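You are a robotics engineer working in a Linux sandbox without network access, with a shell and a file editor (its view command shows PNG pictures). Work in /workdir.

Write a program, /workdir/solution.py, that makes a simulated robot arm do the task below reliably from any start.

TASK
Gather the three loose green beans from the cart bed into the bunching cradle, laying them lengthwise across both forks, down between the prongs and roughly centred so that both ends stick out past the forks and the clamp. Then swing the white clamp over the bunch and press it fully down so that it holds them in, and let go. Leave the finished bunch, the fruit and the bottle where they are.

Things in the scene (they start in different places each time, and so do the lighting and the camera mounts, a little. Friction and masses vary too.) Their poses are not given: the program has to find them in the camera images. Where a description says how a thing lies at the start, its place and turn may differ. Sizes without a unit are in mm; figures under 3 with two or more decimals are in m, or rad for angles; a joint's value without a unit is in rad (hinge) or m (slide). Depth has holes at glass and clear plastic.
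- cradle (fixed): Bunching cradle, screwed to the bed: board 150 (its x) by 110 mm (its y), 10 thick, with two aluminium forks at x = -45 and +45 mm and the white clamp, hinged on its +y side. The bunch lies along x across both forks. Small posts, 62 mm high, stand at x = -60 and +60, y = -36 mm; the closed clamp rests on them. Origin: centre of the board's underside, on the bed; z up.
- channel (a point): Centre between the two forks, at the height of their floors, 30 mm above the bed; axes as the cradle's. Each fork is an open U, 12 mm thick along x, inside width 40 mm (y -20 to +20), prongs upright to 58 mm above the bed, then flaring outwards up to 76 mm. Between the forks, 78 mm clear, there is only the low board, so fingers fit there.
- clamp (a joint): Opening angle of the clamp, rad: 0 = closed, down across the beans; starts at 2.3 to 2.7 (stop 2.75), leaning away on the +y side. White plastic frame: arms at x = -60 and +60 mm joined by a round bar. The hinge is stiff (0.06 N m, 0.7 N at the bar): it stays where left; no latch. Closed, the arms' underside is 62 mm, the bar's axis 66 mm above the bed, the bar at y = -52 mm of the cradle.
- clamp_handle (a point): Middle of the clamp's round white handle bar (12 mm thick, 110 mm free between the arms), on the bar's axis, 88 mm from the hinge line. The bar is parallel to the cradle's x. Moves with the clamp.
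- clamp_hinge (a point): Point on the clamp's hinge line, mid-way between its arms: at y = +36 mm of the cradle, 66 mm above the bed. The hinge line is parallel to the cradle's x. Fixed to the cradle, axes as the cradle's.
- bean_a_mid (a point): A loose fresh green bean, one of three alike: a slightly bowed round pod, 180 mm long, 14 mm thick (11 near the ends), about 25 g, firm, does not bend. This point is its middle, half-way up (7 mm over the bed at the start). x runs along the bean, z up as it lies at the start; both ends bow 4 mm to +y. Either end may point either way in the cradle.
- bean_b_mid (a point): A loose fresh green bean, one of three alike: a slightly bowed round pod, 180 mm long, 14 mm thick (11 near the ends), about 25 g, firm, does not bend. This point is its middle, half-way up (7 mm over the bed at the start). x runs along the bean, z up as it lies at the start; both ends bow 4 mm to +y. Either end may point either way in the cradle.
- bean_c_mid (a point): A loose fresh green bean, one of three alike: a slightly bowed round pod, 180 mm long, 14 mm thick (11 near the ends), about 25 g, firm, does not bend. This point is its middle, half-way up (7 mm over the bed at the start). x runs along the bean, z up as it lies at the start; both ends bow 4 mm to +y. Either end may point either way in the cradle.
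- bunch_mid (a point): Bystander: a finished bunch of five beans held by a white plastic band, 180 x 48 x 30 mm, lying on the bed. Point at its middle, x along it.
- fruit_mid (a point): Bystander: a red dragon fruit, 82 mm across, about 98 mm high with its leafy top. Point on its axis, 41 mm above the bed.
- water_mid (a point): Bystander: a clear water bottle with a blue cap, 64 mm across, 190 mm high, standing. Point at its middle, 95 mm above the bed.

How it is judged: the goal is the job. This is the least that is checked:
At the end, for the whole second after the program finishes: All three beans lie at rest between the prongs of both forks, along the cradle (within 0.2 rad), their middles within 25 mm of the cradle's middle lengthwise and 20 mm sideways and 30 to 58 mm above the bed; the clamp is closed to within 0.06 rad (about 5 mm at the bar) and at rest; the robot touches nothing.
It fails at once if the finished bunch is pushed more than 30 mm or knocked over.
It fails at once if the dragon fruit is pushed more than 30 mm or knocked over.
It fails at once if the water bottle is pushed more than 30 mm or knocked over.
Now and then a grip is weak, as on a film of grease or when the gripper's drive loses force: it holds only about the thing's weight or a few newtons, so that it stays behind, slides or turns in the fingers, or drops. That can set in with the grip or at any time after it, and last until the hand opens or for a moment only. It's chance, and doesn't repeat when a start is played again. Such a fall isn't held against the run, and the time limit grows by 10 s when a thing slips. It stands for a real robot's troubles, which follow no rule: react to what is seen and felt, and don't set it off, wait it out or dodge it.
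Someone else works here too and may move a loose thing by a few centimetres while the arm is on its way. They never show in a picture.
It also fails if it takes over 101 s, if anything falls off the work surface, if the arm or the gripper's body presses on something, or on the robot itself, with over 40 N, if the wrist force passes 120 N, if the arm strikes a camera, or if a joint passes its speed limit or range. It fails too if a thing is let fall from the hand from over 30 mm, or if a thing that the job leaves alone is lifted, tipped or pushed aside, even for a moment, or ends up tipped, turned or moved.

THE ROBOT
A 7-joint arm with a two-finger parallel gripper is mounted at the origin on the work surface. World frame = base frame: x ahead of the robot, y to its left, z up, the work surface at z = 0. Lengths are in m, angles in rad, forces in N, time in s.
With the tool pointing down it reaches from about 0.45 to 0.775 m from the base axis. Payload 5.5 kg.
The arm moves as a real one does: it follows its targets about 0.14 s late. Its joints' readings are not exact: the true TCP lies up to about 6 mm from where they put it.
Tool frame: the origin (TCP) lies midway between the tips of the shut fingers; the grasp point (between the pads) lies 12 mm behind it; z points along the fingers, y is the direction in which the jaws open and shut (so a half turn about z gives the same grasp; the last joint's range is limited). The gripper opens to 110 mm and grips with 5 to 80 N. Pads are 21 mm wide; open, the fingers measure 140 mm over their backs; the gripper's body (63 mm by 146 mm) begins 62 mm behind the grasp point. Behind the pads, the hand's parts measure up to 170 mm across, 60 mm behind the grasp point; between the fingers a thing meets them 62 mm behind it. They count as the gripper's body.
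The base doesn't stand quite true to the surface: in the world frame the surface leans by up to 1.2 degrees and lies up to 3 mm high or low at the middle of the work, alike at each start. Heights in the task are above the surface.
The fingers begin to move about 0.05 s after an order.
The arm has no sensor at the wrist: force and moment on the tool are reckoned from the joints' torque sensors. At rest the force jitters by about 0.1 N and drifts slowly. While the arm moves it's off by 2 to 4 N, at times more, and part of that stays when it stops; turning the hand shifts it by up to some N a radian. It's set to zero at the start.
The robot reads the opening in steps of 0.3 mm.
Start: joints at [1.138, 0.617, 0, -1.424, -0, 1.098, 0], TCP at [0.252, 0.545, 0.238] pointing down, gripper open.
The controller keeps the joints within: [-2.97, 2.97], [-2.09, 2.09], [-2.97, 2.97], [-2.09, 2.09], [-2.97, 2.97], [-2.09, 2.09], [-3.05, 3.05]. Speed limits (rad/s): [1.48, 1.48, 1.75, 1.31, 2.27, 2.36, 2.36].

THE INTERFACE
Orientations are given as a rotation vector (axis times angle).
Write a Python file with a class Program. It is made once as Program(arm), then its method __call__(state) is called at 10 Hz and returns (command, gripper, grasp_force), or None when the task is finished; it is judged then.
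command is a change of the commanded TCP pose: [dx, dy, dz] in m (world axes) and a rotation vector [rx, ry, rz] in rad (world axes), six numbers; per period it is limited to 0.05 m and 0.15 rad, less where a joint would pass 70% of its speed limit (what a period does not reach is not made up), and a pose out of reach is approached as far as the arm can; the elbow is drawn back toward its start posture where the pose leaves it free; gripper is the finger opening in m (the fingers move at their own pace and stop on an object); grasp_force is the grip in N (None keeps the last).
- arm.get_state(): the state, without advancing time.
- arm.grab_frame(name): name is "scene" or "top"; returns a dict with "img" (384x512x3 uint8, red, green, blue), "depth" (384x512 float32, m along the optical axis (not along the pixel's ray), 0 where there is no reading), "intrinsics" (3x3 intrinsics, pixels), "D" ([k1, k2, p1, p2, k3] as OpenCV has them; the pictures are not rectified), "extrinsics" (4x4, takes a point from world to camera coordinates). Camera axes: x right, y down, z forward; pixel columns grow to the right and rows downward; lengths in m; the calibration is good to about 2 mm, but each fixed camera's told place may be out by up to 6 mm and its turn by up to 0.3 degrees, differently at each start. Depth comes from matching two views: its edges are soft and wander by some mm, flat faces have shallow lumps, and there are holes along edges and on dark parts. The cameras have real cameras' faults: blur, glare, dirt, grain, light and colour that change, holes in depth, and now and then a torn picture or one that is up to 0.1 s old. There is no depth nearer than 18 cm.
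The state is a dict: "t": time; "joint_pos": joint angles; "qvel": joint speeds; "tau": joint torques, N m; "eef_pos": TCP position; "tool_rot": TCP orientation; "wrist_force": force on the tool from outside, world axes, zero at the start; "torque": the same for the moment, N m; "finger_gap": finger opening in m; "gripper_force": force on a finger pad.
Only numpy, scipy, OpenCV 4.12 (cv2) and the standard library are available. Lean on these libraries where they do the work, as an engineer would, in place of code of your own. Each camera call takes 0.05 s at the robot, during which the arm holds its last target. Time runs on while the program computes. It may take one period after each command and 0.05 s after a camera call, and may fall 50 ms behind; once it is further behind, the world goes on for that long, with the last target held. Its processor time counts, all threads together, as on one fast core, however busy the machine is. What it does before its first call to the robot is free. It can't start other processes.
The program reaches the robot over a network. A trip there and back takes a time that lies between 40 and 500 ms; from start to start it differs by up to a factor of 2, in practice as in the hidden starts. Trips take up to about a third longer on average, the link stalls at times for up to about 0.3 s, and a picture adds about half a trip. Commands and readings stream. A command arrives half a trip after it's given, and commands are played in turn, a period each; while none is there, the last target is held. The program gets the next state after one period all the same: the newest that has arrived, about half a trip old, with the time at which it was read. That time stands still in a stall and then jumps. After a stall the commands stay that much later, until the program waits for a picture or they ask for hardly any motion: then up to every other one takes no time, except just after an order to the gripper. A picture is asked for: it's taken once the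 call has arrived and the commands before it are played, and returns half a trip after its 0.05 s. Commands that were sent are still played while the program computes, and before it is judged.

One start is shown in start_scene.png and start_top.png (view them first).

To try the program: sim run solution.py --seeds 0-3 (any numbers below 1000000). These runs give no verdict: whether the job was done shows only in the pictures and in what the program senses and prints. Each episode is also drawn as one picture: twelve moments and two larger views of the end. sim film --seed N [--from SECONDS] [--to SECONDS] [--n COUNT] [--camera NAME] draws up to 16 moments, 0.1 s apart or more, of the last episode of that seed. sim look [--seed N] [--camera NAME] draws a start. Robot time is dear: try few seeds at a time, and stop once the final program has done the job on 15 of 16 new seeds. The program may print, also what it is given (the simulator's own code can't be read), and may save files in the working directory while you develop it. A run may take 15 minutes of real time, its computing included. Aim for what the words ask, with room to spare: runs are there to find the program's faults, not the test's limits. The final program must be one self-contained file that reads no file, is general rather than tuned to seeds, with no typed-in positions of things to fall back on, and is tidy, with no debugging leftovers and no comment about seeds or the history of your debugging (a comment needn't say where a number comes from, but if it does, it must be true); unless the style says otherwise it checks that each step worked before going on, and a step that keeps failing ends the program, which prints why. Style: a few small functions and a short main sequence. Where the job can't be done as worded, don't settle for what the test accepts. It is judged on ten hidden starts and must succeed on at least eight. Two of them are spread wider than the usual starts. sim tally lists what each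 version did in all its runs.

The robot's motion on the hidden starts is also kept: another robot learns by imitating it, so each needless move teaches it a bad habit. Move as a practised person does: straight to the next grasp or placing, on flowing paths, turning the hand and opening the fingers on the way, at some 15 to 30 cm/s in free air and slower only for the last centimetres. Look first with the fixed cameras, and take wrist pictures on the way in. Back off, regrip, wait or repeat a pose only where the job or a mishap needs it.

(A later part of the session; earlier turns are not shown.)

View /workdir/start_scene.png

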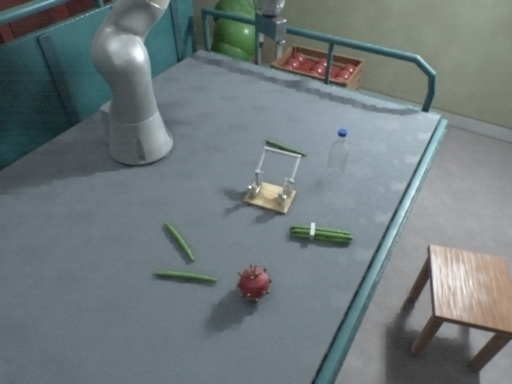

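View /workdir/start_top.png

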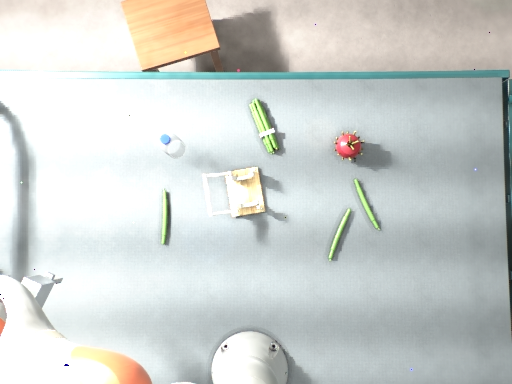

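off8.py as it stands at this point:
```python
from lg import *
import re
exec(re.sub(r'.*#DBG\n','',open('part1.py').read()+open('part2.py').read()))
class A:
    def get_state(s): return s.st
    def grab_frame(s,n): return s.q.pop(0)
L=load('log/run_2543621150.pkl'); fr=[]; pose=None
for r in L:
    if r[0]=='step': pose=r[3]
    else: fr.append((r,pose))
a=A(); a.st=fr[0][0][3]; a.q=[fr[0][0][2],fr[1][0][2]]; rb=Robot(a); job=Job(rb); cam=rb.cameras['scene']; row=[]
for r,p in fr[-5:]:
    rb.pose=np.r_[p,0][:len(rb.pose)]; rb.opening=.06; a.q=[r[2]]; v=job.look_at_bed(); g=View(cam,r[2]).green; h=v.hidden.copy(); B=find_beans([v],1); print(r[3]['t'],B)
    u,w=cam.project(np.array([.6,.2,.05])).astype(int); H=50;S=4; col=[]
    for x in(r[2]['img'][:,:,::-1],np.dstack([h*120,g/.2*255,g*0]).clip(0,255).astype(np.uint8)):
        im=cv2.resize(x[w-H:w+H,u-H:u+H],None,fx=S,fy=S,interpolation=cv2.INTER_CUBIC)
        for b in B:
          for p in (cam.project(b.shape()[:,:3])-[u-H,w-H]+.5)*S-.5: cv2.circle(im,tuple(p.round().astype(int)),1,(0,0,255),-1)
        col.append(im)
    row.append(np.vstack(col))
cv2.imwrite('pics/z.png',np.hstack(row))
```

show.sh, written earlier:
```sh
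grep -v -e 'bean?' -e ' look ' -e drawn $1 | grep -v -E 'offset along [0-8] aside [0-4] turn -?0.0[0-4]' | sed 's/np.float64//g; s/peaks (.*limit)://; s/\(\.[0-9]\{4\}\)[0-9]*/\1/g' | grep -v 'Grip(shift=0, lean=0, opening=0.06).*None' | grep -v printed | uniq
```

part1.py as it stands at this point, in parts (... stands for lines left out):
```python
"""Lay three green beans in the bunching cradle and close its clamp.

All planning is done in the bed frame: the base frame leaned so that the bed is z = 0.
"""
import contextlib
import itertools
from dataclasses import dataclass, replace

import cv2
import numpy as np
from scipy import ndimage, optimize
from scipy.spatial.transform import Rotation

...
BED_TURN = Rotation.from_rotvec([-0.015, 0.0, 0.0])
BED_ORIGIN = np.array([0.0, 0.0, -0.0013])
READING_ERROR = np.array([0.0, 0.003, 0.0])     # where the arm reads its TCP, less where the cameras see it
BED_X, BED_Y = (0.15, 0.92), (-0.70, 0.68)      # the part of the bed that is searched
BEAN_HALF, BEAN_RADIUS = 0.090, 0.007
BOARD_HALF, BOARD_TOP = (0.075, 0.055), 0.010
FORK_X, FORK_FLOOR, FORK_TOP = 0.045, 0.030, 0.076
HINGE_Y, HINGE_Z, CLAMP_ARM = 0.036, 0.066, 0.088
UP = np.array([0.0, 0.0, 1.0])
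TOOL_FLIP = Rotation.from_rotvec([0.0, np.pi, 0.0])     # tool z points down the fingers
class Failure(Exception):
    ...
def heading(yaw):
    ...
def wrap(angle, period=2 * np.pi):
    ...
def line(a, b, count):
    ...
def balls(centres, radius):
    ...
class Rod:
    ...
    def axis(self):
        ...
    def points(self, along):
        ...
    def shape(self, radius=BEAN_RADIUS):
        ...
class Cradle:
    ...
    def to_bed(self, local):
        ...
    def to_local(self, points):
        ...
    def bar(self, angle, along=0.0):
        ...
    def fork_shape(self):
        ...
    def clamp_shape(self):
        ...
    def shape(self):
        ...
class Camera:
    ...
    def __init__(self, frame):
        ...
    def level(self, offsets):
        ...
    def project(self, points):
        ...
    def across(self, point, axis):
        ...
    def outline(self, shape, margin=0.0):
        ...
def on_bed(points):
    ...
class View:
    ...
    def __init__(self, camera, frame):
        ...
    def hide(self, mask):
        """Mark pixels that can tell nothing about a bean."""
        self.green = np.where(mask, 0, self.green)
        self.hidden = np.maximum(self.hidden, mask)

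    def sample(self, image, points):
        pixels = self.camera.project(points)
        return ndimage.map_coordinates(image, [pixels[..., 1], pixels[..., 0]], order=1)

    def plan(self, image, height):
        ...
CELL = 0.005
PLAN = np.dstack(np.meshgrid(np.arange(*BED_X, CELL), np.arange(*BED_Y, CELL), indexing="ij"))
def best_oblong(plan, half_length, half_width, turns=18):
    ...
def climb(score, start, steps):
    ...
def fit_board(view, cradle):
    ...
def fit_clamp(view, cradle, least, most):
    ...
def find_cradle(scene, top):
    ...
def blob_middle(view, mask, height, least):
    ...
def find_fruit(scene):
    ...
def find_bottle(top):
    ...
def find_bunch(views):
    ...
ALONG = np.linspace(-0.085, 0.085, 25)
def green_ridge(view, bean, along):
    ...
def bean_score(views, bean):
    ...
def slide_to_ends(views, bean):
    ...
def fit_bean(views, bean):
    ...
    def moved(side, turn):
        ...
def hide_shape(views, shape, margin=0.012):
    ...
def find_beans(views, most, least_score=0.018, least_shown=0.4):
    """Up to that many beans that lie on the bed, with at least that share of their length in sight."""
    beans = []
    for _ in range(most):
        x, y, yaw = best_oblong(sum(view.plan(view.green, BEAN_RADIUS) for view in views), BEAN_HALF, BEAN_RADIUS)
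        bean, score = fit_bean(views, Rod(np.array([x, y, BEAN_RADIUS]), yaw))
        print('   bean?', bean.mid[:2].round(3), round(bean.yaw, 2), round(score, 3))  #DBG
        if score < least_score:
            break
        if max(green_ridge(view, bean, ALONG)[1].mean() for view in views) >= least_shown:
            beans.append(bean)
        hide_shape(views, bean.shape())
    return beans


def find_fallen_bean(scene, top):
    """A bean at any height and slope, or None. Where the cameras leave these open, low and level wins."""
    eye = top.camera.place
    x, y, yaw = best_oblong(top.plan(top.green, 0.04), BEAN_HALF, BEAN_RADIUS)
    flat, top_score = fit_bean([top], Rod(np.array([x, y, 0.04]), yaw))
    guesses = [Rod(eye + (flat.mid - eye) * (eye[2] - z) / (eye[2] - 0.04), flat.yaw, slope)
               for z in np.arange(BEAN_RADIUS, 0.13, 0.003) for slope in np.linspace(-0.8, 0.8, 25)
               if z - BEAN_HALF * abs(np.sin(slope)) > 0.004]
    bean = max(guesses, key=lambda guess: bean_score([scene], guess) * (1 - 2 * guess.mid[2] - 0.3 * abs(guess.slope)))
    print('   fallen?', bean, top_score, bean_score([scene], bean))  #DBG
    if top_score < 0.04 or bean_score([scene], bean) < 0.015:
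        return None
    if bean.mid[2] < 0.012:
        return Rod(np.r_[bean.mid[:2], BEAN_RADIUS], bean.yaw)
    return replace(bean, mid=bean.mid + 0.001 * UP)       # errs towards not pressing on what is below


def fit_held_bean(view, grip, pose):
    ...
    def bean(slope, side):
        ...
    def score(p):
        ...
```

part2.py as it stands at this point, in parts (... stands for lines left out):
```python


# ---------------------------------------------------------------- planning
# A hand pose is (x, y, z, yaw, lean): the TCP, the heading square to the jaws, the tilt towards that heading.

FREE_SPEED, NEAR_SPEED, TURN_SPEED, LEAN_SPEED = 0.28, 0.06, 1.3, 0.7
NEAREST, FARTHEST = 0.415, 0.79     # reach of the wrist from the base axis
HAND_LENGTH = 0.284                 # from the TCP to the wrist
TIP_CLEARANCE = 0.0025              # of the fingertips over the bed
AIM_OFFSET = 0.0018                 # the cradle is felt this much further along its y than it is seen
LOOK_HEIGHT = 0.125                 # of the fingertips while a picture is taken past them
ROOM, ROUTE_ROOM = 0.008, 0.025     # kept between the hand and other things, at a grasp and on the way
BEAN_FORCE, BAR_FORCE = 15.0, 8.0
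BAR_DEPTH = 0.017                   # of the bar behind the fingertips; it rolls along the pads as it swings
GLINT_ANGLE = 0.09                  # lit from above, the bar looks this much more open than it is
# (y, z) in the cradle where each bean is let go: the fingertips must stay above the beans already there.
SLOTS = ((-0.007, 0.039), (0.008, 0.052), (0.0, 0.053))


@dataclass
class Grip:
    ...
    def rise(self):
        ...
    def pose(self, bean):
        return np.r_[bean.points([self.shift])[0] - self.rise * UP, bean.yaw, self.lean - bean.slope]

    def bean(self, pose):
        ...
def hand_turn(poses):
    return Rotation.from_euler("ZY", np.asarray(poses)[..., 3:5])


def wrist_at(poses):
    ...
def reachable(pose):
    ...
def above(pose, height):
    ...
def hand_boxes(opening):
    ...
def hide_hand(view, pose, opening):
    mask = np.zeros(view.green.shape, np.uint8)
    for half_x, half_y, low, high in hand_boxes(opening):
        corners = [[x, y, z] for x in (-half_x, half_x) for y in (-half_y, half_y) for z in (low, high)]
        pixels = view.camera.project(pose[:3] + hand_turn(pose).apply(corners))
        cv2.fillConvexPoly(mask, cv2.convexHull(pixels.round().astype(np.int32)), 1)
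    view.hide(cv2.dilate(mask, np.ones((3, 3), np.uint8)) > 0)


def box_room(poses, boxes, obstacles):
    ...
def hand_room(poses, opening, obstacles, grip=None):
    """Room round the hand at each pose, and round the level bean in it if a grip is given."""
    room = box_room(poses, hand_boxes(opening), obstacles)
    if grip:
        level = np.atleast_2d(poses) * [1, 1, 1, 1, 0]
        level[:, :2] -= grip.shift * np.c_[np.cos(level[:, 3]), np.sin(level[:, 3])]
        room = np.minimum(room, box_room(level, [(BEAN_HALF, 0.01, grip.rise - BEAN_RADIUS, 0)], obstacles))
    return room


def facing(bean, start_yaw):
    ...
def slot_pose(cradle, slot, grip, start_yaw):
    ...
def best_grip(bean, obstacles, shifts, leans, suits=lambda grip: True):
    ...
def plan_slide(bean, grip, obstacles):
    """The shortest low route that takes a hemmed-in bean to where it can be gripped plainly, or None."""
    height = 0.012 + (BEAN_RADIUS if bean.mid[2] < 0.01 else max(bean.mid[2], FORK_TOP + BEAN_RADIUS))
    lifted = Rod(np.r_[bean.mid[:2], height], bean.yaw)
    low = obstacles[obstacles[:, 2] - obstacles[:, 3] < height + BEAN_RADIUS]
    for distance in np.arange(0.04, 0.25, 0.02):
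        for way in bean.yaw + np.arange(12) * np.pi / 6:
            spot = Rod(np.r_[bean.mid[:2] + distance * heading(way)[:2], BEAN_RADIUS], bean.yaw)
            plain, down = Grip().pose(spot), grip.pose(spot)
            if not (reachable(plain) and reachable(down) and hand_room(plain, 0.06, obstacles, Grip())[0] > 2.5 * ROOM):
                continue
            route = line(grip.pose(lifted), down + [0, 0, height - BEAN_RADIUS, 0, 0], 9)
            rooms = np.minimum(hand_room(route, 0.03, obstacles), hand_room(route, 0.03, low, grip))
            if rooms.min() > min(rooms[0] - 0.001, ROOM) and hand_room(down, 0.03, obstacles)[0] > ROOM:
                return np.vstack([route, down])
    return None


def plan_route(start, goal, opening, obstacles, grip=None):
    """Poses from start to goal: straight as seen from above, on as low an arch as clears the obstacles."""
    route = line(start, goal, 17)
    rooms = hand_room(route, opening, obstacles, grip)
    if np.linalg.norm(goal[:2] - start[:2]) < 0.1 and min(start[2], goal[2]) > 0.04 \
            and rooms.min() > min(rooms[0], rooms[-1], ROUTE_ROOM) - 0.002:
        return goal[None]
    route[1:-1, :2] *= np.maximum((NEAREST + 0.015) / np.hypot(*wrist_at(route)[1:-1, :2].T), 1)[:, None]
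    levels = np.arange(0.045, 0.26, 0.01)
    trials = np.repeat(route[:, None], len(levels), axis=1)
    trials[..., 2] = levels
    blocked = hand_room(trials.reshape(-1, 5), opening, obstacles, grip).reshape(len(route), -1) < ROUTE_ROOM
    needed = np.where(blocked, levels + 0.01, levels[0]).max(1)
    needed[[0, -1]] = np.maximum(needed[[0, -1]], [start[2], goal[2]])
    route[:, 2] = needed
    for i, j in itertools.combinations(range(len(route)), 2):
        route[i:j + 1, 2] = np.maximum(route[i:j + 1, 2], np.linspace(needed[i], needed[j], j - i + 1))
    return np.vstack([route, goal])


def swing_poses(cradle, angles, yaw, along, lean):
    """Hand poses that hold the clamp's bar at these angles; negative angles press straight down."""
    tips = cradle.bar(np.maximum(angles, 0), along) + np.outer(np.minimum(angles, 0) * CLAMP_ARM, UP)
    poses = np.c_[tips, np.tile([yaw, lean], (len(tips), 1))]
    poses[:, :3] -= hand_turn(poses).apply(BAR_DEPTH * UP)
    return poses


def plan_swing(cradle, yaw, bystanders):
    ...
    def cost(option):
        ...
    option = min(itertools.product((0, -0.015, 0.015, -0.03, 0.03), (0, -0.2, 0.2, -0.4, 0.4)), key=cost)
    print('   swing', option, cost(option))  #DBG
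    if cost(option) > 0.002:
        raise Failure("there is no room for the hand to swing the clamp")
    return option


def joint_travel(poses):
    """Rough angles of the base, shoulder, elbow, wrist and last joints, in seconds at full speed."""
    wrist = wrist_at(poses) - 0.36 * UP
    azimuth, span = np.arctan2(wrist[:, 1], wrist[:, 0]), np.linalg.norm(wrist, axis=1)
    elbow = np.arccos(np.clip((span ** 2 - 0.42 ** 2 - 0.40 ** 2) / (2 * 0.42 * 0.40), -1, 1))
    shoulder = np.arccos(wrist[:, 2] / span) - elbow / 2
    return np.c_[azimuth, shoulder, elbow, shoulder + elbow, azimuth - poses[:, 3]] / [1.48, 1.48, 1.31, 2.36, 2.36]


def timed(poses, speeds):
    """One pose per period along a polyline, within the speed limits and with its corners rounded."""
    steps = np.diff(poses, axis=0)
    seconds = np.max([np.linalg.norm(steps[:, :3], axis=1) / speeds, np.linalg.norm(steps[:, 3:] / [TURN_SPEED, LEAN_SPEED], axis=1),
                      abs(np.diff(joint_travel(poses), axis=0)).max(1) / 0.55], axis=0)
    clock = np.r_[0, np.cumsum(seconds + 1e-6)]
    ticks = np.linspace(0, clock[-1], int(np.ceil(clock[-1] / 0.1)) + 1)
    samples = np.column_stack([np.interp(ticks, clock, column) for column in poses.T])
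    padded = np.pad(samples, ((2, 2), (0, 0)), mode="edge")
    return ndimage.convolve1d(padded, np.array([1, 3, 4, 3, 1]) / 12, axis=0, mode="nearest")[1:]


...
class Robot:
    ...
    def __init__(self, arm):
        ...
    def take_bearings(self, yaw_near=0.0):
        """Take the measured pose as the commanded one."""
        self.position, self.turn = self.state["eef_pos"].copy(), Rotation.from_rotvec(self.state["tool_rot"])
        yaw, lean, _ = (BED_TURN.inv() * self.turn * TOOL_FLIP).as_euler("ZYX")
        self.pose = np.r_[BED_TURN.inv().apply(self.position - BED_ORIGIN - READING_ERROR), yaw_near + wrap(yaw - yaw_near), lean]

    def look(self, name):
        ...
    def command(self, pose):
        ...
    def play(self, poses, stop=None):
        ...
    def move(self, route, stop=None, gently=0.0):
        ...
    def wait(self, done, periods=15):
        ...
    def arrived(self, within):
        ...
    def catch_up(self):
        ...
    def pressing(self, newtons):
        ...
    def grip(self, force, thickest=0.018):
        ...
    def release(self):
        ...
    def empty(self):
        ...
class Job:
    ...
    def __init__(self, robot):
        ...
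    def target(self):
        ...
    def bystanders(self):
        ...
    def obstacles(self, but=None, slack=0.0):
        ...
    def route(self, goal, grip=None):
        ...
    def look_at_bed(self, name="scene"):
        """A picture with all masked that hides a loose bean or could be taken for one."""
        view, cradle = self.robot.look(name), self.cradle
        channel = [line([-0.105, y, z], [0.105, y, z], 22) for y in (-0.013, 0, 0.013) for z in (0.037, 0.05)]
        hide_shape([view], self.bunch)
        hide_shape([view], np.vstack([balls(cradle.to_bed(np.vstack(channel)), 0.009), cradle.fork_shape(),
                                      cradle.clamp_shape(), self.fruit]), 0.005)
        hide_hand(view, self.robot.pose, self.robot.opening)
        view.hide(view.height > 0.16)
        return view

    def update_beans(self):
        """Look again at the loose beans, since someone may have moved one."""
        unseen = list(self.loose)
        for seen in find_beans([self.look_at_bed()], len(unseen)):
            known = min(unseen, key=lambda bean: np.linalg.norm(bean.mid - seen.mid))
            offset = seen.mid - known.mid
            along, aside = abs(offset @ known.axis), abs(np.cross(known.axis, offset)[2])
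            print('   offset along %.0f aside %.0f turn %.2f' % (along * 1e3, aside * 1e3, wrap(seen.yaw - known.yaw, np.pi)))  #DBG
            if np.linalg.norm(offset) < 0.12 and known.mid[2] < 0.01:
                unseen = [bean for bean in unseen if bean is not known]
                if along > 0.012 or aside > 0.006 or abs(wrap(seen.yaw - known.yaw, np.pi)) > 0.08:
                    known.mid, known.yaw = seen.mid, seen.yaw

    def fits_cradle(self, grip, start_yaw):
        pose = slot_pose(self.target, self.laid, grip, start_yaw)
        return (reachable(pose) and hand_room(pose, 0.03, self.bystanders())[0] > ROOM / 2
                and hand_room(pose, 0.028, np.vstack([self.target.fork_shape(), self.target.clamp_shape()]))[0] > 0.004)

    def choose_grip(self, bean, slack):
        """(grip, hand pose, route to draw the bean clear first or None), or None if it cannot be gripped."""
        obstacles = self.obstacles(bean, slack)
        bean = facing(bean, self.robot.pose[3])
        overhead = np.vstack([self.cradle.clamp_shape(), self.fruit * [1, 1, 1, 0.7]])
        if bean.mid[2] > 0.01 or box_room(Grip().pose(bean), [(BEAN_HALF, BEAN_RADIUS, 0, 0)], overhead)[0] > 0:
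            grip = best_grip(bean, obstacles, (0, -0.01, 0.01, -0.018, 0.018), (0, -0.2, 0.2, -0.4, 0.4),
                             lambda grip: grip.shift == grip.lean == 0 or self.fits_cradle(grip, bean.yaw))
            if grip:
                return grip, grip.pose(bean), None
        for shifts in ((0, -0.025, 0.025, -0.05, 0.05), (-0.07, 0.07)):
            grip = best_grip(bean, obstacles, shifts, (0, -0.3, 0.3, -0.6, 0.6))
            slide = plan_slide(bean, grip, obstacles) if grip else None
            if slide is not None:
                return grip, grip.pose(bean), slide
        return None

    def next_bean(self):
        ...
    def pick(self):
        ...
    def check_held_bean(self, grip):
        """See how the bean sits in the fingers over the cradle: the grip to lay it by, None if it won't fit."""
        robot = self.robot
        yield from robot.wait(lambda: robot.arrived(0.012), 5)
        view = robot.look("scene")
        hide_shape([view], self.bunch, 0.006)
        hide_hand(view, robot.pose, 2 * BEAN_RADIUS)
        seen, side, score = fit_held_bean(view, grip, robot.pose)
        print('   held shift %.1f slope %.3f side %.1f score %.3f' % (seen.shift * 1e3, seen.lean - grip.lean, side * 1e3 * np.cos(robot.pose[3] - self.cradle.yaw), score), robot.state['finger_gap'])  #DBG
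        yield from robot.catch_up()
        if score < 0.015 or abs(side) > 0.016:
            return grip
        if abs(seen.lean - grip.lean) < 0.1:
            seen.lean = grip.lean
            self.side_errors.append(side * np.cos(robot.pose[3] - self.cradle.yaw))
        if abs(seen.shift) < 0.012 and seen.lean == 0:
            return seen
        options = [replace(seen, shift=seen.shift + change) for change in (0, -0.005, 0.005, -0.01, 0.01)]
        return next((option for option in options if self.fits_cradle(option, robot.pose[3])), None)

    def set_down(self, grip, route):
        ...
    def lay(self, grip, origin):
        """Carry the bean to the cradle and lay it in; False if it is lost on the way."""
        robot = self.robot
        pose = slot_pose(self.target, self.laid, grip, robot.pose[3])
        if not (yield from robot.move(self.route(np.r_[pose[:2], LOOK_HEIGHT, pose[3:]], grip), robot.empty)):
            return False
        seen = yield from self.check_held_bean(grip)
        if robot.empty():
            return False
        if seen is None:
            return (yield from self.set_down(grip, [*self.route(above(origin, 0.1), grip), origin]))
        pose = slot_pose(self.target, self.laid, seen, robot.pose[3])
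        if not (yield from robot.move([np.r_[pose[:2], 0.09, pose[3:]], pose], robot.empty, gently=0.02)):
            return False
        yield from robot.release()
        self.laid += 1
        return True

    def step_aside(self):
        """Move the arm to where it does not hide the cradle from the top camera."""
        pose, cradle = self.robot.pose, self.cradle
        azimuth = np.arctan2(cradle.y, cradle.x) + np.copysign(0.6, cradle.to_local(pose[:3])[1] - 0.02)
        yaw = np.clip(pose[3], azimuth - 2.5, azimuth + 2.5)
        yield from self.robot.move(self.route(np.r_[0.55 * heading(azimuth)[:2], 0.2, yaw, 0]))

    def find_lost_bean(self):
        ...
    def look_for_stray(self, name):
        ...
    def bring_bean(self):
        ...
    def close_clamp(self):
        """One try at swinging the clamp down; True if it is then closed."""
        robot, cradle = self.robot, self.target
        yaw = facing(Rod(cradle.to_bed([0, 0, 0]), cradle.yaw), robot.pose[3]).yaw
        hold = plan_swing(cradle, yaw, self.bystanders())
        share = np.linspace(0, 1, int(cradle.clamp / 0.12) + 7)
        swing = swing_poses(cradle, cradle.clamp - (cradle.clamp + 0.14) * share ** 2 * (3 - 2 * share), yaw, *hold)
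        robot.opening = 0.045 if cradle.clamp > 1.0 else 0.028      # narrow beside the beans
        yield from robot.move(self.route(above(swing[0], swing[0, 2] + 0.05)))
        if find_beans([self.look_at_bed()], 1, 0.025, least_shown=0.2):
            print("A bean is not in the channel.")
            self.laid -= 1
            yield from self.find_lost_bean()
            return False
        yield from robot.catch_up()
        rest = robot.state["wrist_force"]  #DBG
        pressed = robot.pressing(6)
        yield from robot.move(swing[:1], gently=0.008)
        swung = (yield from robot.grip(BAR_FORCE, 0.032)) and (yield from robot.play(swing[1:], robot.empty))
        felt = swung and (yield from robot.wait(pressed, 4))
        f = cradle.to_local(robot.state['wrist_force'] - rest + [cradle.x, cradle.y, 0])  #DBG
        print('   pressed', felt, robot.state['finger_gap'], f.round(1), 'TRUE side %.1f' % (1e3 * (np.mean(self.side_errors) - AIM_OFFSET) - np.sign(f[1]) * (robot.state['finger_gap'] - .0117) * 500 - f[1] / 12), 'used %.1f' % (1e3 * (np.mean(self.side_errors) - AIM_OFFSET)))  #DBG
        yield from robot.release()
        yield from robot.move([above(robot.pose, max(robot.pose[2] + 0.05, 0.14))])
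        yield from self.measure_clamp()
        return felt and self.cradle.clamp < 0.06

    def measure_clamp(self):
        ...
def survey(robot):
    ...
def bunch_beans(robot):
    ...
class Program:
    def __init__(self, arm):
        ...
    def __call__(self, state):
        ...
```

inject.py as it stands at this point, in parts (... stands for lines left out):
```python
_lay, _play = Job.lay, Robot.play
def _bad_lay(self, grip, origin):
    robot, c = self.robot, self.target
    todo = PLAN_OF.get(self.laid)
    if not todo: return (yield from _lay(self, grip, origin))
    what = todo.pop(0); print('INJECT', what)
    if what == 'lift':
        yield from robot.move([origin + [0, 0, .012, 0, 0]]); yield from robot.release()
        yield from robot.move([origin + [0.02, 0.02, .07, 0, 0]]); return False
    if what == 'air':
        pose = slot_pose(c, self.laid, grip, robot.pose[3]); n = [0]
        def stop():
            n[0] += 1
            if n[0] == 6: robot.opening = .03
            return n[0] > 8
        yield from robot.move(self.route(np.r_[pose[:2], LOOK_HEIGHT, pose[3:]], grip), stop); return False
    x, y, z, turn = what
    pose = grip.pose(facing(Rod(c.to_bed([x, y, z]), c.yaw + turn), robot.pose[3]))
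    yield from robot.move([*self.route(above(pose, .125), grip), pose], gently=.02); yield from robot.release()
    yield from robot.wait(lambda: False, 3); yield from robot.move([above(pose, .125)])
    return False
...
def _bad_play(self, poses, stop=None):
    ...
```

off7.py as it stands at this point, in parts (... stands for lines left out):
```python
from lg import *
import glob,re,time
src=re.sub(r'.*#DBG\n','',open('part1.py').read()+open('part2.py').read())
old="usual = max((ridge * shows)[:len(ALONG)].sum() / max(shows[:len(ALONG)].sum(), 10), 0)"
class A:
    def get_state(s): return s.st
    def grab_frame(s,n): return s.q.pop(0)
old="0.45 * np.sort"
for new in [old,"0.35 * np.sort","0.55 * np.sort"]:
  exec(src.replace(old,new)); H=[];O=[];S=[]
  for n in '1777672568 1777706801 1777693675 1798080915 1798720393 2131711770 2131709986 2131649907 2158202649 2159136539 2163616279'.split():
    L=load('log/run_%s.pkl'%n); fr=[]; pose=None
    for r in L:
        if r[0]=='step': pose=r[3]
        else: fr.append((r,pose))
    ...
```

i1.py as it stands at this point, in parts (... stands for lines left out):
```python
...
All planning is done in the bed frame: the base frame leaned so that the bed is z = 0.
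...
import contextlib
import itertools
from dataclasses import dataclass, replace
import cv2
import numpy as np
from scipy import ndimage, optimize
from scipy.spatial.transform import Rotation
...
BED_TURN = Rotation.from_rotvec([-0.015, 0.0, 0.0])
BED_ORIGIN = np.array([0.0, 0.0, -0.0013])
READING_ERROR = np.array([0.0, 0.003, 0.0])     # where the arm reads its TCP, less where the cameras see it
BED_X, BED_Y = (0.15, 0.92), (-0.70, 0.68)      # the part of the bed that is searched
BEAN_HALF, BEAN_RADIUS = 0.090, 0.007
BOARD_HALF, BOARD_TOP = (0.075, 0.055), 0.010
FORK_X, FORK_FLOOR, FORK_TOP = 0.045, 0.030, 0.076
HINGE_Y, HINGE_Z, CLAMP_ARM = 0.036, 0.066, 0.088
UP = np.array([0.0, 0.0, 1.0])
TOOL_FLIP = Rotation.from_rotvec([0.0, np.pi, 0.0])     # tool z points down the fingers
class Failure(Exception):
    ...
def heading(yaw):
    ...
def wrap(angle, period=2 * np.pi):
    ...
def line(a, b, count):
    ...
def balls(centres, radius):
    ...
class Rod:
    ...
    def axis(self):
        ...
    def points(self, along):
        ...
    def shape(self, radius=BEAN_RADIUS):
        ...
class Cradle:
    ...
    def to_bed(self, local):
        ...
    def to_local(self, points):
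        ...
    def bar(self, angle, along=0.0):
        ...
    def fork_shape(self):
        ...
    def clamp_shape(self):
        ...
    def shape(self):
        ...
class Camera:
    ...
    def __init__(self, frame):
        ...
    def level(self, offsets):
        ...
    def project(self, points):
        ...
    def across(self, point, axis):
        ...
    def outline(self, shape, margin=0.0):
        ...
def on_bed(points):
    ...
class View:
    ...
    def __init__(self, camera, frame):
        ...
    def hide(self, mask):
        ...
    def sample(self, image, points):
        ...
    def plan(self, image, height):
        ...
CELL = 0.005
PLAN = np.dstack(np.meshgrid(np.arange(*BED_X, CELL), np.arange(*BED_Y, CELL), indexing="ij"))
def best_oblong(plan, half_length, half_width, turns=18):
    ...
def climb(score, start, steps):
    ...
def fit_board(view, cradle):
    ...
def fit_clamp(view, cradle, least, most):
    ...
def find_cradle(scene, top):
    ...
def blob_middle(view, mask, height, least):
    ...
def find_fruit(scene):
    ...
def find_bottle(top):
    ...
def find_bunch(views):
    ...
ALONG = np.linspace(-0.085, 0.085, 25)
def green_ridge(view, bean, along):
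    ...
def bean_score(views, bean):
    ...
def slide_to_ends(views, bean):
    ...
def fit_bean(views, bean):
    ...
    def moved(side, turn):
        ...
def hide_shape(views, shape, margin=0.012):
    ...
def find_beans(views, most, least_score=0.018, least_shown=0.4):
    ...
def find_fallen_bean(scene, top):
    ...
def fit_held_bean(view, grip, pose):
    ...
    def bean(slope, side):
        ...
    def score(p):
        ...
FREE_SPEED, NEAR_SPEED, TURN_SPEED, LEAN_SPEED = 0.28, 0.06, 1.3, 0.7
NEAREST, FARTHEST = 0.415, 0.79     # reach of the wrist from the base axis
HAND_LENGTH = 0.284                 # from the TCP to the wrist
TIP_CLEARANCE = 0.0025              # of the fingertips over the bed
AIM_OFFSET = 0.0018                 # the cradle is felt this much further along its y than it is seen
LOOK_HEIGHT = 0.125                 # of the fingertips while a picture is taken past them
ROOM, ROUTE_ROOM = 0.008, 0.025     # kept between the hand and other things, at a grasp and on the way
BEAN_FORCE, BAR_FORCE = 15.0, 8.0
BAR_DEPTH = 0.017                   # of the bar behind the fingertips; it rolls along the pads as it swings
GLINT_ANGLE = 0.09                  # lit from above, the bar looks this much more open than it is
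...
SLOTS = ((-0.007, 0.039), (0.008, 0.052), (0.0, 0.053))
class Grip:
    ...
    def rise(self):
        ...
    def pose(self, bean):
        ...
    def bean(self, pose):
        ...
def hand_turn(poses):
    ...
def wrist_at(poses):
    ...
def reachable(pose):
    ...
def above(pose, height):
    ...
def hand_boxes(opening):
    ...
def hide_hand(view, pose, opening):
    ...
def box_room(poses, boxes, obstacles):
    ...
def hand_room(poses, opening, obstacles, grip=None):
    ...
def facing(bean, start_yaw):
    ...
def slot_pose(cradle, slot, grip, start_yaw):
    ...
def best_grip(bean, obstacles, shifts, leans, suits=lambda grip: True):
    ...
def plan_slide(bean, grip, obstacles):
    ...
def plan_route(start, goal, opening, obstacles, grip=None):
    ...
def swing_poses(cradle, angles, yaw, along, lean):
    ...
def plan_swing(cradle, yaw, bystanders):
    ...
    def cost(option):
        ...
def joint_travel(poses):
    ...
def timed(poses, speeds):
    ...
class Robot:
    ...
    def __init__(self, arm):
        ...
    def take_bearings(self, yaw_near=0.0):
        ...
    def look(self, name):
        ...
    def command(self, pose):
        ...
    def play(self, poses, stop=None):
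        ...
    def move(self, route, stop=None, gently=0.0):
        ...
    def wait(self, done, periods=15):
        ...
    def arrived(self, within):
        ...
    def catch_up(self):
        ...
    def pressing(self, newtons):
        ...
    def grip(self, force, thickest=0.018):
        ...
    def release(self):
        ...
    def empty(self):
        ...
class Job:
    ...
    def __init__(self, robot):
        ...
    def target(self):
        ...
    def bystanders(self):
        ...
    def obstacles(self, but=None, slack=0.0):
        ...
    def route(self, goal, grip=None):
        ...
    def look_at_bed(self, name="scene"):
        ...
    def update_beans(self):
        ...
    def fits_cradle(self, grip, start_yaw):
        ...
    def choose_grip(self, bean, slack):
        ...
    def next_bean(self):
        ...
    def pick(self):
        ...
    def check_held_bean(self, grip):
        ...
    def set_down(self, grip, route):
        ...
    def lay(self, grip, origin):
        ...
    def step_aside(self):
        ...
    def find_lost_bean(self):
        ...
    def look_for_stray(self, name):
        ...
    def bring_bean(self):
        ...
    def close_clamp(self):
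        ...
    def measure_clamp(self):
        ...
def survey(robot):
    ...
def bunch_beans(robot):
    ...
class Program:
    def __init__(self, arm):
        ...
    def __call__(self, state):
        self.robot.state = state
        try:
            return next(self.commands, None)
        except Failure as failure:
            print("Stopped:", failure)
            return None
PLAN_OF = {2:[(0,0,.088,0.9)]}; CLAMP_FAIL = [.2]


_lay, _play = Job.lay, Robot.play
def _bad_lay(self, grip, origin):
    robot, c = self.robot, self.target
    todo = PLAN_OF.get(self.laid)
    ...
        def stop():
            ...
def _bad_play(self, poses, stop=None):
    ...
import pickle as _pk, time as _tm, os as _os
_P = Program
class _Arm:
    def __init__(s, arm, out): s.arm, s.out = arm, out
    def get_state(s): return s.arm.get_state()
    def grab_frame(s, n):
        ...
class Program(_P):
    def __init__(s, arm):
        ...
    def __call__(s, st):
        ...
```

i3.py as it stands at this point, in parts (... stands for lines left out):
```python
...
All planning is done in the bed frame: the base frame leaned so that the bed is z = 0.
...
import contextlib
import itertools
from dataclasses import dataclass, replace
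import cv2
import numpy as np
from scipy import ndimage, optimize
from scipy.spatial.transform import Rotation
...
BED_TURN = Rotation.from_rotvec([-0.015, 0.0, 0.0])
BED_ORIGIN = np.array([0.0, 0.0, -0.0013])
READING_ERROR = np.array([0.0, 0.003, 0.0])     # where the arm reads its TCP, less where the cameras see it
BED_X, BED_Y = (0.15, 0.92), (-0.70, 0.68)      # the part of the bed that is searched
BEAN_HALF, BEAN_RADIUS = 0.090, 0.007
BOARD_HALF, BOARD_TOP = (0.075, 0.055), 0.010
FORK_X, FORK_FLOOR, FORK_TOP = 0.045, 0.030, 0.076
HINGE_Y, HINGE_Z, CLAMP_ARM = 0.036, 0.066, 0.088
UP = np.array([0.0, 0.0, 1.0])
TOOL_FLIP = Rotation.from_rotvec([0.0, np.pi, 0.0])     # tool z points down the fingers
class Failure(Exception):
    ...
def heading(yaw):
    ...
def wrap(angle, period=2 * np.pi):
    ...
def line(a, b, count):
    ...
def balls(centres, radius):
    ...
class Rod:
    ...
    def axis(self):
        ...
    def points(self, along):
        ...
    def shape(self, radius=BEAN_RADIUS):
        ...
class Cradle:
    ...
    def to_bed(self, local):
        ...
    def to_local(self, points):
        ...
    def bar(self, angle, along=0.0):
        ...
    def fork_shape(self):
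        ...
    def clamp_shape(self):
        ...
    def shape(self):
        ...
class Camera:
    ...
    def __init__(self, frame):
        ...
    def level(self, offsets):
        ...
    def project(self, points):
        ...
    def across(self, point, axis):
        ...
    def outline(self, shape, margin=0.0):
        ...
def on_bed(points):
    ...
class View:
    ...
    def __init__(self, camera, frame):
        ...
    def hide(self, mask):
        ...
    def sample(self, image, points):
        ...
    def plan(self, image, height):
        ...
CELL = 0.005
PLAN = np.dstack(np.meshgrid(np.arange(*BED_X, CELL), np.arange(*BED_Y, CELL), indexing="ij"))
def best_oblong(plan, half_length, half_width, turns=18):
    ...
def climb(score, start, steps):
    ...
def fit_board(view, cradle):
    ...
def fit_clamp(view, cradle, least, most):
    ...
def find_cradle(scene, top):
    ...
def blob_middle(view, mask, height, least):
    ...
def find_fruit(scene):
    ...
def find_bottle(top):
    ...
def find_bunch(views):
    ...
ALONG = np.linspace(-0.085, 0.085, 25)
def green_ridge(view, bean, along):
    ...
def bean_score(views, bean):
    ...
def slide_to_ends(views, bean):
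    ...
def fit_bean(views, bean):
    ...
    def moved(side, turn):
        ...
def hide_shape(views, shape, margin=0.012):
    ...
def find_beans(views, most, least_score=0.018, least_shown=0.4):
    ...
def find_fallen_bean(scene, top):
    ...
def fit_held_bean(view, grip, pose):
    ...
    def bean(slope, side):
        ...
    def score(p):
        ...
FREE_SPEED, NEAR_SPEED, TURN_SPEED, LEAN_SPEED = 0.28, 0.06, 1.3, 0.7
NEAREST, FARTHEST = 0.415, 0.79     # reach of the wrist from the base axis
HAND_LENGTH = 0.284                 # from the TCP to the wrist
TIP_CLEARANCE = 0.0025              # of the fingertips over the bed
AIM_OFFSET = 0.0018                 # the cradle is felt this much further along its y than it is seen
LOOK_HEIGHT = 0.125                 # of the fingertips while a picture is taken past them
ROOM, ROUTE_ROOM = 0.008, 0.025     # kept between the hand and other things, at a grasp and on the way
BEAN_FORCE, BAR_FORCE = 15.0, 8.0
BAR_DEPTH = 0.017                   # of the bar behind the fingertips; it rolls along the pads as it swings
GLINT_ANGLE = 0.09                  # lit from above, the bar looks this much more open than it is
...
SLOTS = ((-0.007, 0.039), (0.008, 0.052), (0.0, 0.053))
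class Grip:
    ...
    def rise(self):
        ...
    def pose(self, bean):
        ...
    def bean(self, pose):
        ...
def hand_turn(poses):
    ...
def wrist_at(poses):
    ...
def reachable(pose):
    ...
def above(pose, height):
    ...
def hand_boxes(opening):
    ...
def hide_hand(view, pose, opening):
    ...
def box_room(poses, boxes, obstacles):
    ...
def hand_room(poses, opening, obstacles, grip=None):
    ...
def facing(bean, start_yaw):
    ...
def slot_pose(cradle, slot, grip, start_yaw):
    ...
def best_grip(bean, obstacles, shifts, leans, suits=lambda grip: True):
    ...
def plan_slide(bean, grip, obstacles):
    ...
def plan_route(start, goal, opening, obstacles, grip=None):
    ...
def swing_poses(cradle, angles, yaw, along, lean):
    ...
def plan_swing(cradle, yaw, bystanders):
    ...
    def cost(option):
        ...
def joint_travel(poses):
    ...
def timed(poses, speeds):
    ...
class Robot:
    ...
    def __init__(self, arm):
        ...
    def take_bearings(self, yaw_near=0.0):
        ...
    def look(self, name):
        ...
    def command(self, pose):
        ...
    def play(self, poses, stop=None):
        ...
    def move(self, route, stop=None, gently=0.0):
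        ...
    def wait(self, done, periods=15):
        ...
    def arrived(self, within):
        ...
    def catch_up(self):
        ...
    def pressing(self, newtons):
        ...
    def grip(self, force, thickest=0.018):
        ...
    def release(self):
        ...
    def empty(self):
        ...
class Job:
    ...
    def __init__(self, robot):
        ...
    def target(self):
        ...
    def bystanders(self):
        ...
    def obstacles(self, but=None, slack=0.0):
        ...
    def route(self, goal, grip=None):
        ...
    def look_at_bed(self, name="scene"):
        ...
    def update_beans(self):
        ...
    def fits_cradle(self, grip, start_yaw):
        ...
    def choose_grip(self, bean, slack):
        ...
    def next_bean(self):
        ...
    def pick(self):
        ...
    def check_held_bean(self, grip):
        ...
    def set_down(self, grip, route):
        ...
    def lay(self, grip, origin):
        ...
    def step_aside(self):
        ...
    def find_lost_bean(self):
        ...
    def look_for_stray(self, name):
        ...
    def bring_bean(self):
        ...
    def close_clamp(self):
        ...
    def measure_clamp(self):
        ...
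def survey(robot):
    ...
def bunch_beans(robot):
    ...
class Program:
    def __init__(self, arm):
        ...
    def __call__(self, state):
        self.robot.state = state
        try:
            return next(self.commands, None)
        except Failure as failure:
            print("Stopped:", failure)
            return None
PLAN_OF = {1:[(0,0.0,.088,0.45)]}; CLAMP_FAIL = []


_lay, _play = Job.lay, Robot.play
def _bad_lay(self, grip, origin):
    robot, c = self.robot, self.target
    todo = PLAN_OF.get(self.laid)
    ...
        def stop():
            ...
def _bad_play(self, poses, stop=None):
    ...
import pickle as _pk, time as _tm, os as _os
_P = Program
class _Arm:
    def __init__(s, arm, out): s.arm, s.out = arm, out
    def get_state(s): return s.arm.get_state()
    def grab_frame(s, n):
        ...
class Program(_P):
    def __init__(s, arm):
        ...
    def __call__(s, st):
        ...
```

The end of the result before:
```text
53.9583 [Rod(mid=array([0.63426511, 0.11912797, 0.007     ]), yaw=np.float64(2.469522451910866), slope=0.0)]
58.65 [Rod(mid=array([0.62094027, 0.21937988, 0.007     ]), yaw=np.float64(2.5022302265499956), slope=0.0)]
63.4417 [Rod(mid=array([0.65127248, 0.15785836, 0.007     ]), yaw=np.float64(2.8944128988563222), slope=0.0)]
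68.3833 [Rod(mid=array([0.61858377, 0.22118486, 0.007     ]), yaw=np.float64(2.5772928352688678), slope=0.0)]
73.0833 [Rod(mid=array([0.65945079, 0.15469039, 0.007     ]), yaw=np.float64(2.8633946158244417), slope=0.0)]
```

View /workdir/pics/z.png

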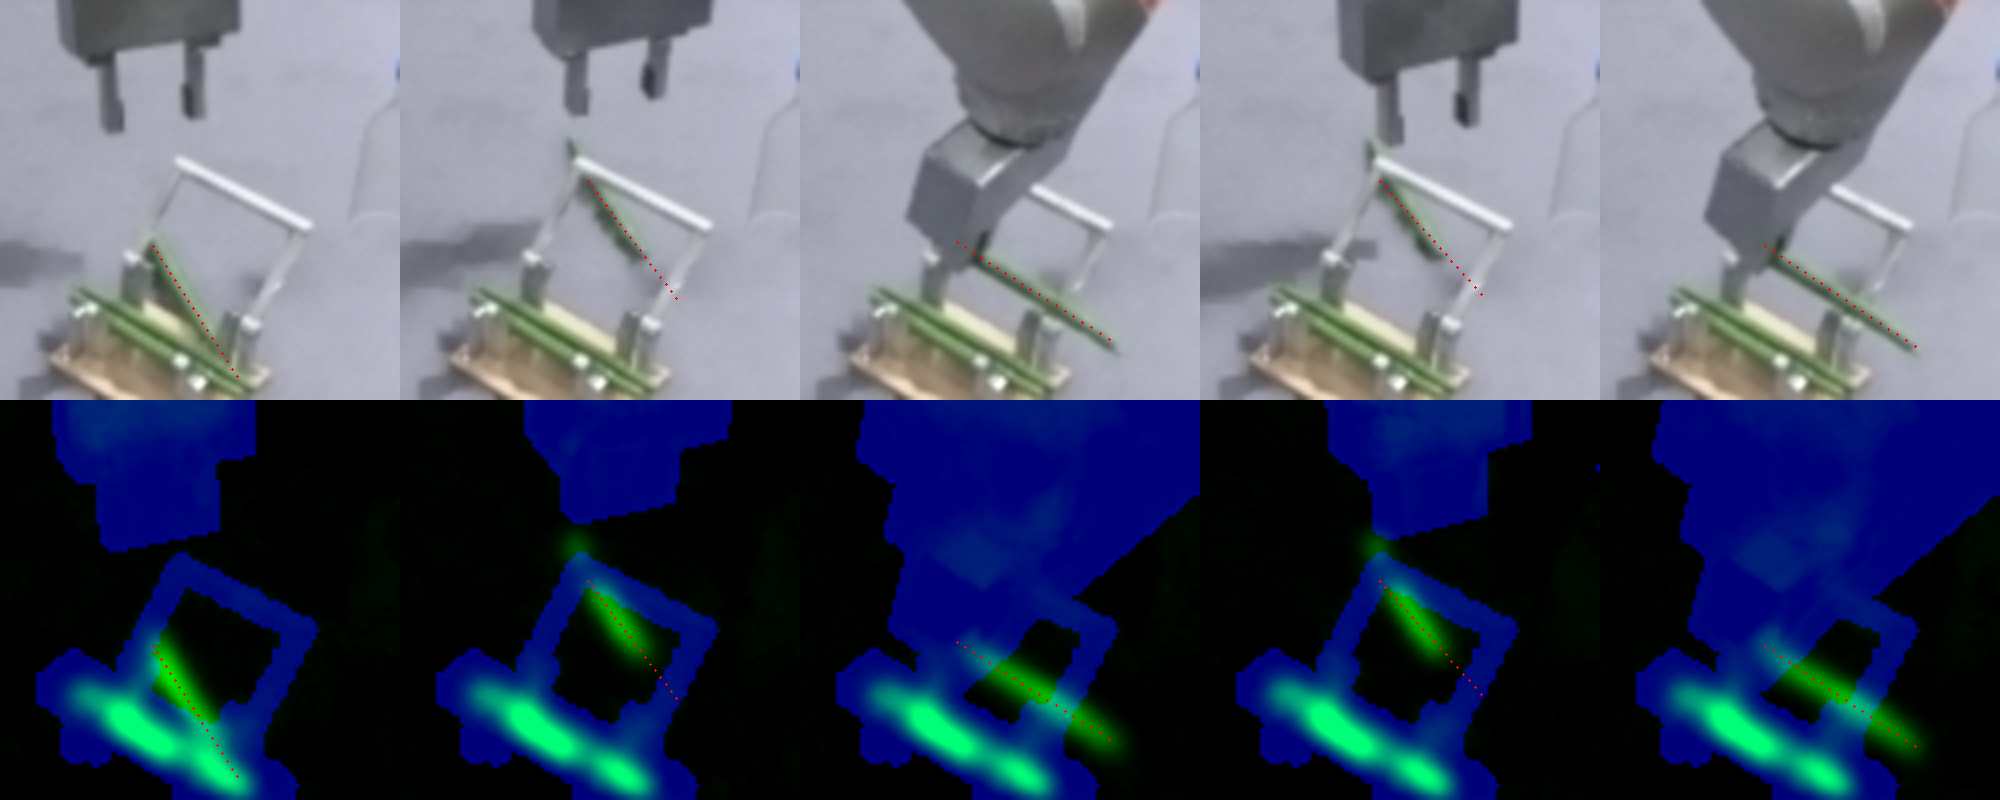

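```bash
cd /workdir; python3 - <<'E'
def R(a,b):
    global s
    assert a in s,a
    s=s.replace(a,b)
def cut(a,b,new):
    global s
    i=s.index(a); j=s.index(b,i); s=s[:i]+new+s[j:]
s=open('part1.py').read()
R('''        self.hidden = np.maximum(self.hidden, mask)
''','''        self.hidden = np.maximum(self.hidden, mask)

    def cover(self, mask):
        """Mark pixels where something may stand in front of a bean, unless they show green all the same."""
        self.hide(mask & (self.green < 0.05))
''')
R("import itertools\n","import copy\nimport itertools\n")
R('''    beans = []
    for _ in range(most):''','''    beans, views = [], [copy.copy(view) for view in views]
    for _ in range(most):''')
R("def find_fallen_bean(scene, top):","def find_fallen_bean(scene, top, cradle):")
R('''    if bean.mid[2] < 0.012:
''','''    off_board = (abs(cradle.to_local(bean.mid)[:2]) > np.add(BOARD_HALF, 0.01)).any()
    if bean.mid[2] < (0.03 if off_board else 0.012):
''')
open('part1.py','w').write(s)

s=open('part2.py').read()
R("# A hand pose is (x, y, z, yaw, lean): the TCP, the heading square to the jaws, the tilt towards that heading.","# A hand pose is (x, y, z, yaw, lean, roll): the TCP, the heading square to the jaws,\n# the tilt towards that heading and the tilt about it.")
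R("bean.yaw, self.lean - bean.slope]","bean.yaw, self.lean - bean.slope, 0.0]")
R('"ZY", np.asarray(poses)[..., 3:5]','"ZYX", np.asarray(poses)[..., 3:]')
R("view.hide(cv2.dilate(mask","view.cover(cv2.dilate(mask")
R("[1, 1, 1, 1, 0]","[1, 1, 1, 1, 0, 0]")
R("[0, 0, height - BEAN_RADIUS, 0, 0]","[0, 0, height - BEAN_RADIUS, 0, 0, 0]")
R("trials.reshape(-1, 5)","trials.reshape(-1, 6)")
R("[TURN_SPEED, LEAN_SPEED], axis=1),\n","[TURN_SPEED, TILT_SPEED, TILT_SPEED], axis=1),\n")
R("LEAN_SPEED","TILT_SPEED")
R("0.2, yaw, 0]","0.2, yaw, 0, 0]")
R("yaw, lean, _ = (BED","yaw, lean, roll = (BED")
R('''        self.pose = np.r_[BED_TURN.inv().apply(self.position - BED_ORIGIN - READING_ERROR), yaw_near + wrap(yaw - yaw_near), lean]
''','''        place = BED_TURN.inv().apply(self.position - BED_ORIGIN - READING_ERROR)
        self.pose = np.r_[place, yaw_near + wrap(yaw - yaw_near), lean, roll]
''')
cut("def swing_poses","def joint_travel",'''def swing_poses(cradle, yaw, along, tilt):
    """One pose per period that swings the bar down and presses on past closed; any tilt fades on the way."""
    share = np.linspace(0, 1, int(cradle.clamp / 0.12) + 7)
    angles = cradle.clamp - (cradle.clamp + PRESS / CLAMP_ARM) * share ** 2 * (3 - 2 * share)
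    bars = cradle.bar(np.maximum(angles, 0), along) + np.outer(np.minimum(angles, 0) * CLAMP_ARM, UP)
    rolls = tilt * np.cos(yaw - cradle.yaw) * np.clip((angles - 0.5) / 2.0, 0, 1)
    poses = np.c_[bars, np.full(len(bars), yaw), np.zeros(len(bars)), rolls]
    poses[:, :3] -= hand_turn(poses).apply(BAR_DEPTH * UP)
    return poses


def plan_swing(cradle, yaw, bystanders):
    """The plainest swing that keeps the hand clear of the bystanders."""
    options = []
    for tilt, along in itertools.product((0, 0.25, 0.5, 0.7), (0, -0.012, 0.012)):
        poses = swing_poses(cradle, yaw, along, tilt)
        room = hand_room(poses, 0.045, bystanders).min()
        if room > ROOM / 2 and all(map(reachable, poses)):
            options.append((0.2 * abs(along) + 0.01 * tilt - min(room, 2 * ROOM), poses))
            if tilt and room > 2 * ROOM > options[0][0] + 4 * ROOM or not options[1:]: print('   swing', tilt, along, round(room, 3))  #DBG
    if not options:
        raise Failure("there is no room for the hand to swing the clamp")
    print('   roll', min(options, key=lambda option: option[0])[1][0, 5], min(option[0] for option in options))  #DBG
    return min(options, key=lambda option: option[0])[1]


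''')
s=''.join(l for l in s.splitlines(True) if 'if tilt and room' not in l)
R("GLINT_ANGLE =","PRESS = 0.012                       # how far the pads slide on down once the clamp should be closed\nGLINT_ANGLE =")
cut("        hold = plan_swing","        robot.opening = 0.045 if","        swing = plan_swing(cradle, yaw, self.bystanders())\n")
R('''        hide_shape([view], np.vstack([balls(cradle.to_bed(np.vstack(channel)), 0.009), cradle.fork_shape(),
                                      cradle.clamp_shape(), self.fruit]), 0.005)
''','''        hide_shape([view], np.vstack([balls(cradle.to_bed(np.vstack(channel)), 0.009), cradle.fork_shape()]), 0.005)
        view.cover(view.camera.outline(np.vstack([cradle.clamp_shape(), self.fruit]), 0.007))
''')
cut("        unseen = list(self.loose)","    def fits_cradle",'''        view, unseen = self.look_at_bed(), list(self.loose)
        for seen in find_beans([view], len(unseen)):
            known = min(unseen, key=lambda bean: np.linalg.norm(bean.mid - seen.mid))
            if np.linalg.norm(seen.mid - known.mid) > 0.12 or known.mid[2] > 0.01:
                continue
            unseen = [bean for bean in unseen if bean is not known]
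            seen.mid += (known.mid - seen.mid) @ seen.axis * seen.axis
            aside, along = np.linalg.norm(seen.mid - known.mid), slide_to_ends([view], seen)
            print('   offset along %.0f aside %.0f turn %.2f' % (abs(along) * 1e3, aside * 1e3, wrap(seen.yaw - known.yaw, np.pi)))  #DBG
            if abs(along) > 0.011 or aside > 0.006 or abs(wrap(seen.yaw - known.yaw, np.pi)) > 0.08:
                known.mid, known.yaw = seen.mid + along * seen.axis, seen.yaw

''')
R('''over the cradle: the grip to lay it by, None if it won't fit."""''','''over the cradle; returns the grip as it really is."""''')
R('''        if abs(seen.shift) < 0.012 and seen.lean == 0:
            return seen
        options = [replace(seen, shift=seen.shift + change) for change in (0, -0.005, 0.005, -0.01, 0.01)]
        return next((option for option in options if self.fits_cradle(option, robot.pose[3])), None)
''','''        return seen
''')
R('''        if seen is None:
            return (yield from self.set_down(grip, [*self.route(above(origin, 0.1), grip), origin]))
        pose = slot_pose(self.target, self.laid, seen, robot.pose[3])
''','''        options = (replace(seen, shift=seen.shift + change) for change in (0, -0.005, 0.005, -0.01, 0.01))
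        fitting = next((option for option in options if self.fits_cradle(option, robot.pose[3])), None)
        if fitting is None:
            print("A bean sits badly in the fingers; putting it back to grip it anew.")
            grip = replace(grip, shift=seen.shift)
            return (yield from self.set_down(grip, [*self.route(above(origin, 0.1), grip), origin]))
        pose = slot_pose(self.target, self.laid, fitting, robot.pose[3])
''')
R('''        pose = slot_pose(self.target, self.laid, grip, start_yaw)
        return''','''        """Whether the hand has room to lay a bean that it holds in this way."""
        if abs(grip.shift) < 0.012 and grip.lean == 0:
            return True
        pose = slot_pose(self.target, self.laid, grip, start_yaw)
        return''')
R("lambda grip: grip.shift == grip.lean == 0 or self.fits_cradle","lambda grip: self.fits_cradle")
R("find_fallen_bean(scene, top)","find_fallen_bean(scene, top, cradle)")
open('part2.py','w').write(s)
s=open('inject.py').read()
R(".012, 0, 0]",".012, 0, 0, 0]"); R(".07, 0, 0]",".07, 0, 0, 0]")
open('inject.py','w').write(s)
s=open('off7.py').read()
R("pose=r[3]\n","pose=np.r_[r[3],0][:6]\n"); R('[old,"0.35 * np.sort","0.55 * np.sort"]','[old]'); R("0.45 *","0.38 *")
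open('off7.py','w').write(s)
E
python3 off7.py; python3 off8.py
mk(){ cat part1.py part2.py > $1; echo "PLAN_OF = $2; CLAMP_FAIL = $3" >> $1; cat inject.py logtail.py >> $1; }
mk i1.py "{2:[(0,0,.088,0.9)]}" "[.2]"
mk i3.py "{1:[(0,0.0,.088,0.45)]}" "[]"
cat part1.py part2.py logtail.py > dev.py
(sim run i1.py --seeds 13; sim run i3.py --seeds 16; sim run dev.py --seeds 10) > out.txt; sh show.sh out.txt; grep drawn out.txt
```

```text
0.38 * np.sort 
 held [ -2  24   0   0   4   2   2   0  10   4 -10  12  -2   0   0   2   0   0
   2 -12   2   0   0   0  -2   0  -2  -8   4   2   2   0   4] 
 hover [ 3  3  3  3  3  4  4  4  4  4  4  4  4  5  5  5  6  7 13 16 18 22 22 24
 24] 
 stray [0.    0.004 0.002 0.01  0.002 0.007 0.011 0.003 0.003 0.008 0.009]
53.9583 [Rod(mid=array([0.60163231, 0.14572902, 0.007     ]), yaw=np.float64(2.438892375979317), slope=0.0)]
58.65 [Rod(mid=array([0.57840467, 0.256226  , 0.007     ]), yaw=np.float64(2.414050793204201), slope=0.0)]
63.4417 [Rod(mid=array([0.6515701, 0.158975 , 0.007    ]), yaw=np.float64(2.89841307180665), slope=0.0)]
68.3833 [Rod(mid=array([0.57109963, 0.26131085, 0.007     ]), yaw=np.float64(2.410177242312325), slope=0.0)]
73.0833 [Rod(mid=array([0.6523594 , 0.15756676, 0.007     ]), yaw=np.float64(2.8913912503782755), slope=0.0)]
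seed 13: ran (56.71 s, 1.41 s of it while the program computed)
   {'wrist_N': 22.94, 'joint_speed': 0.54}; upsets: ['bean_a was moved 32 mm at 6.0 s']
    /workdir/log/run_2769652685.pkl
       Cradle(x=(0.6426), y=(0.0400), yaw=(-0.1680), clamp=(2.3199))
       held shift 4.0 slope 0.039 side 5.9 score 0.062 0.0135
       offset along 24 aside 17 turn 0.00
       held shift 2.0 slope -0.000 side -1.7 score 0.062 0.0135
    INJECT (0, 0, 0.088, 0.9)
    A bean was missed or slipped; looking for it.
       fallen? Rod(mid=array([0.6266, 0.1206, 0.022     ]), yaw=(2.2711), slope=(-0.2000)) 0.2132 0.0992
       Grip(shift=0.05, lean=0.3, opening=0.06) [0.594 0.159 0.006 2.271 0.3   0.   ] [0.491 0.281 0.006 2.271 0.3   0.   ]
       offset along 0 aside 6 turn 0.06
       Grip(shift=0.05, lean=0.3, opening=0.06) [0.594 0.159 0.006 2.271 0.3   0.   ] [0.491 0.281 0.006 2.271 0.3   0.   ]
       offset along 0 aside 15 turn 0.03
       held shift 10.0 slope -0.003 side 4.7 score 0.061 0.0135
       roll 0.0 -0.016
    INJECT clamp
       pressed False 0.0117 [-1.4  9.  12.3] TRUE side -0.4 used 0.4
       closed? 0.1999
       roll 0.0 -0.016
       pressed False 0.0040 [ 0.1 -0.2  2.1] TRUE side -3.4 used 0.4
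       closed? 0.1999
       roll 0.0 -0.016
       pressed False 0.0033 [-0.6 -0.8  1.7] TRUE side -3.7 used 0.4
       closed? 0.1999
       roll 0.0 -0.016
       pressed False 0.0028 [0.6 1.9 0.3] TRUE side 4.7 used 0.4
       closed? 0.1999
       roll 0.0 -0.016
       pressed False 0.0028 [ 1.6  0.2 -0.8] TRUE side 4.8 used 0.4
       closed? 0.1899
    Stopped: too many tries, with 3 beans in the cradle and the clamp not closed
1 run
seed 16: ran (31.7 s, 1.06 s of it while the program computed)
   {'wrist_N': 23.82, 'joint_speed': 0.46}; upsets: ['bean_a was moved 20 mm at 1.8 s']
    /workdir/log/run_2816919320.pkl
       Cradle(x=(0.6741), y=(0.0379), yaw=(-0.1087), clamp=(2.5899))
       offset along 18 aside 12 turn 0.02
       held shift 0.0 slope 0.000 side 4.3 score 0.019 0.0135
    INJECT (0, 0.0, 0.088, 0.45)
    A bean was missed or slipped; looking for it.
       fallen? Rod(mid=array([ 0.2143, -0.6233,  0.007     ]), yaw=(2.3069), slope=(0.0)) 0.0164 0.0
       held shift -2.0 slope 0.000 side -5.7 score 0.025 0.0135
       roll 0.7 0.0036
       pressed True 0.0117 [ 0.4 13.7 18. ] TRUE side -3.4 used -2.3
       closed? -0.0100
    Done: three beans lie in the cradle and the clamp is closed.
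1 run
seed 10: ran (32.02 s, 0.81 s of it while the program computed)
   {'wrist_N': 23.11, 'joint_speed': 0.48}
    /workdir/log/run_2843844604.pkl
       Cradle(x=(0.6621), y=(0.0721), yaw=(-0.2410), clamp=(2.5499))
       held shift -6.0 slope -0.000 side -8.5 score 0.036 0.0135
       held shift 6.0 slope 0.000 side -8.0 score 0.043 0.0135
       held shift 2.0 slope 0.000 side -7.3 score 0.044 0.0135
       roll 0.25 -0.0125
       pressed True 0.0114 [-0.7 -6.5 14. ] TRUE side -7.3 used -7.8
       closed? -1.1102e-16
    Done: three beans lie in the cradle and the clamp is closed.
1 run
seed 13 drawn, picture: /workdir/pics/film_46_13.png
seed 16 drawn, picture: /workdir/pics/film_47_16.png
seed 10 drawn, picture: /workdir/pics/film_48_10.png
```

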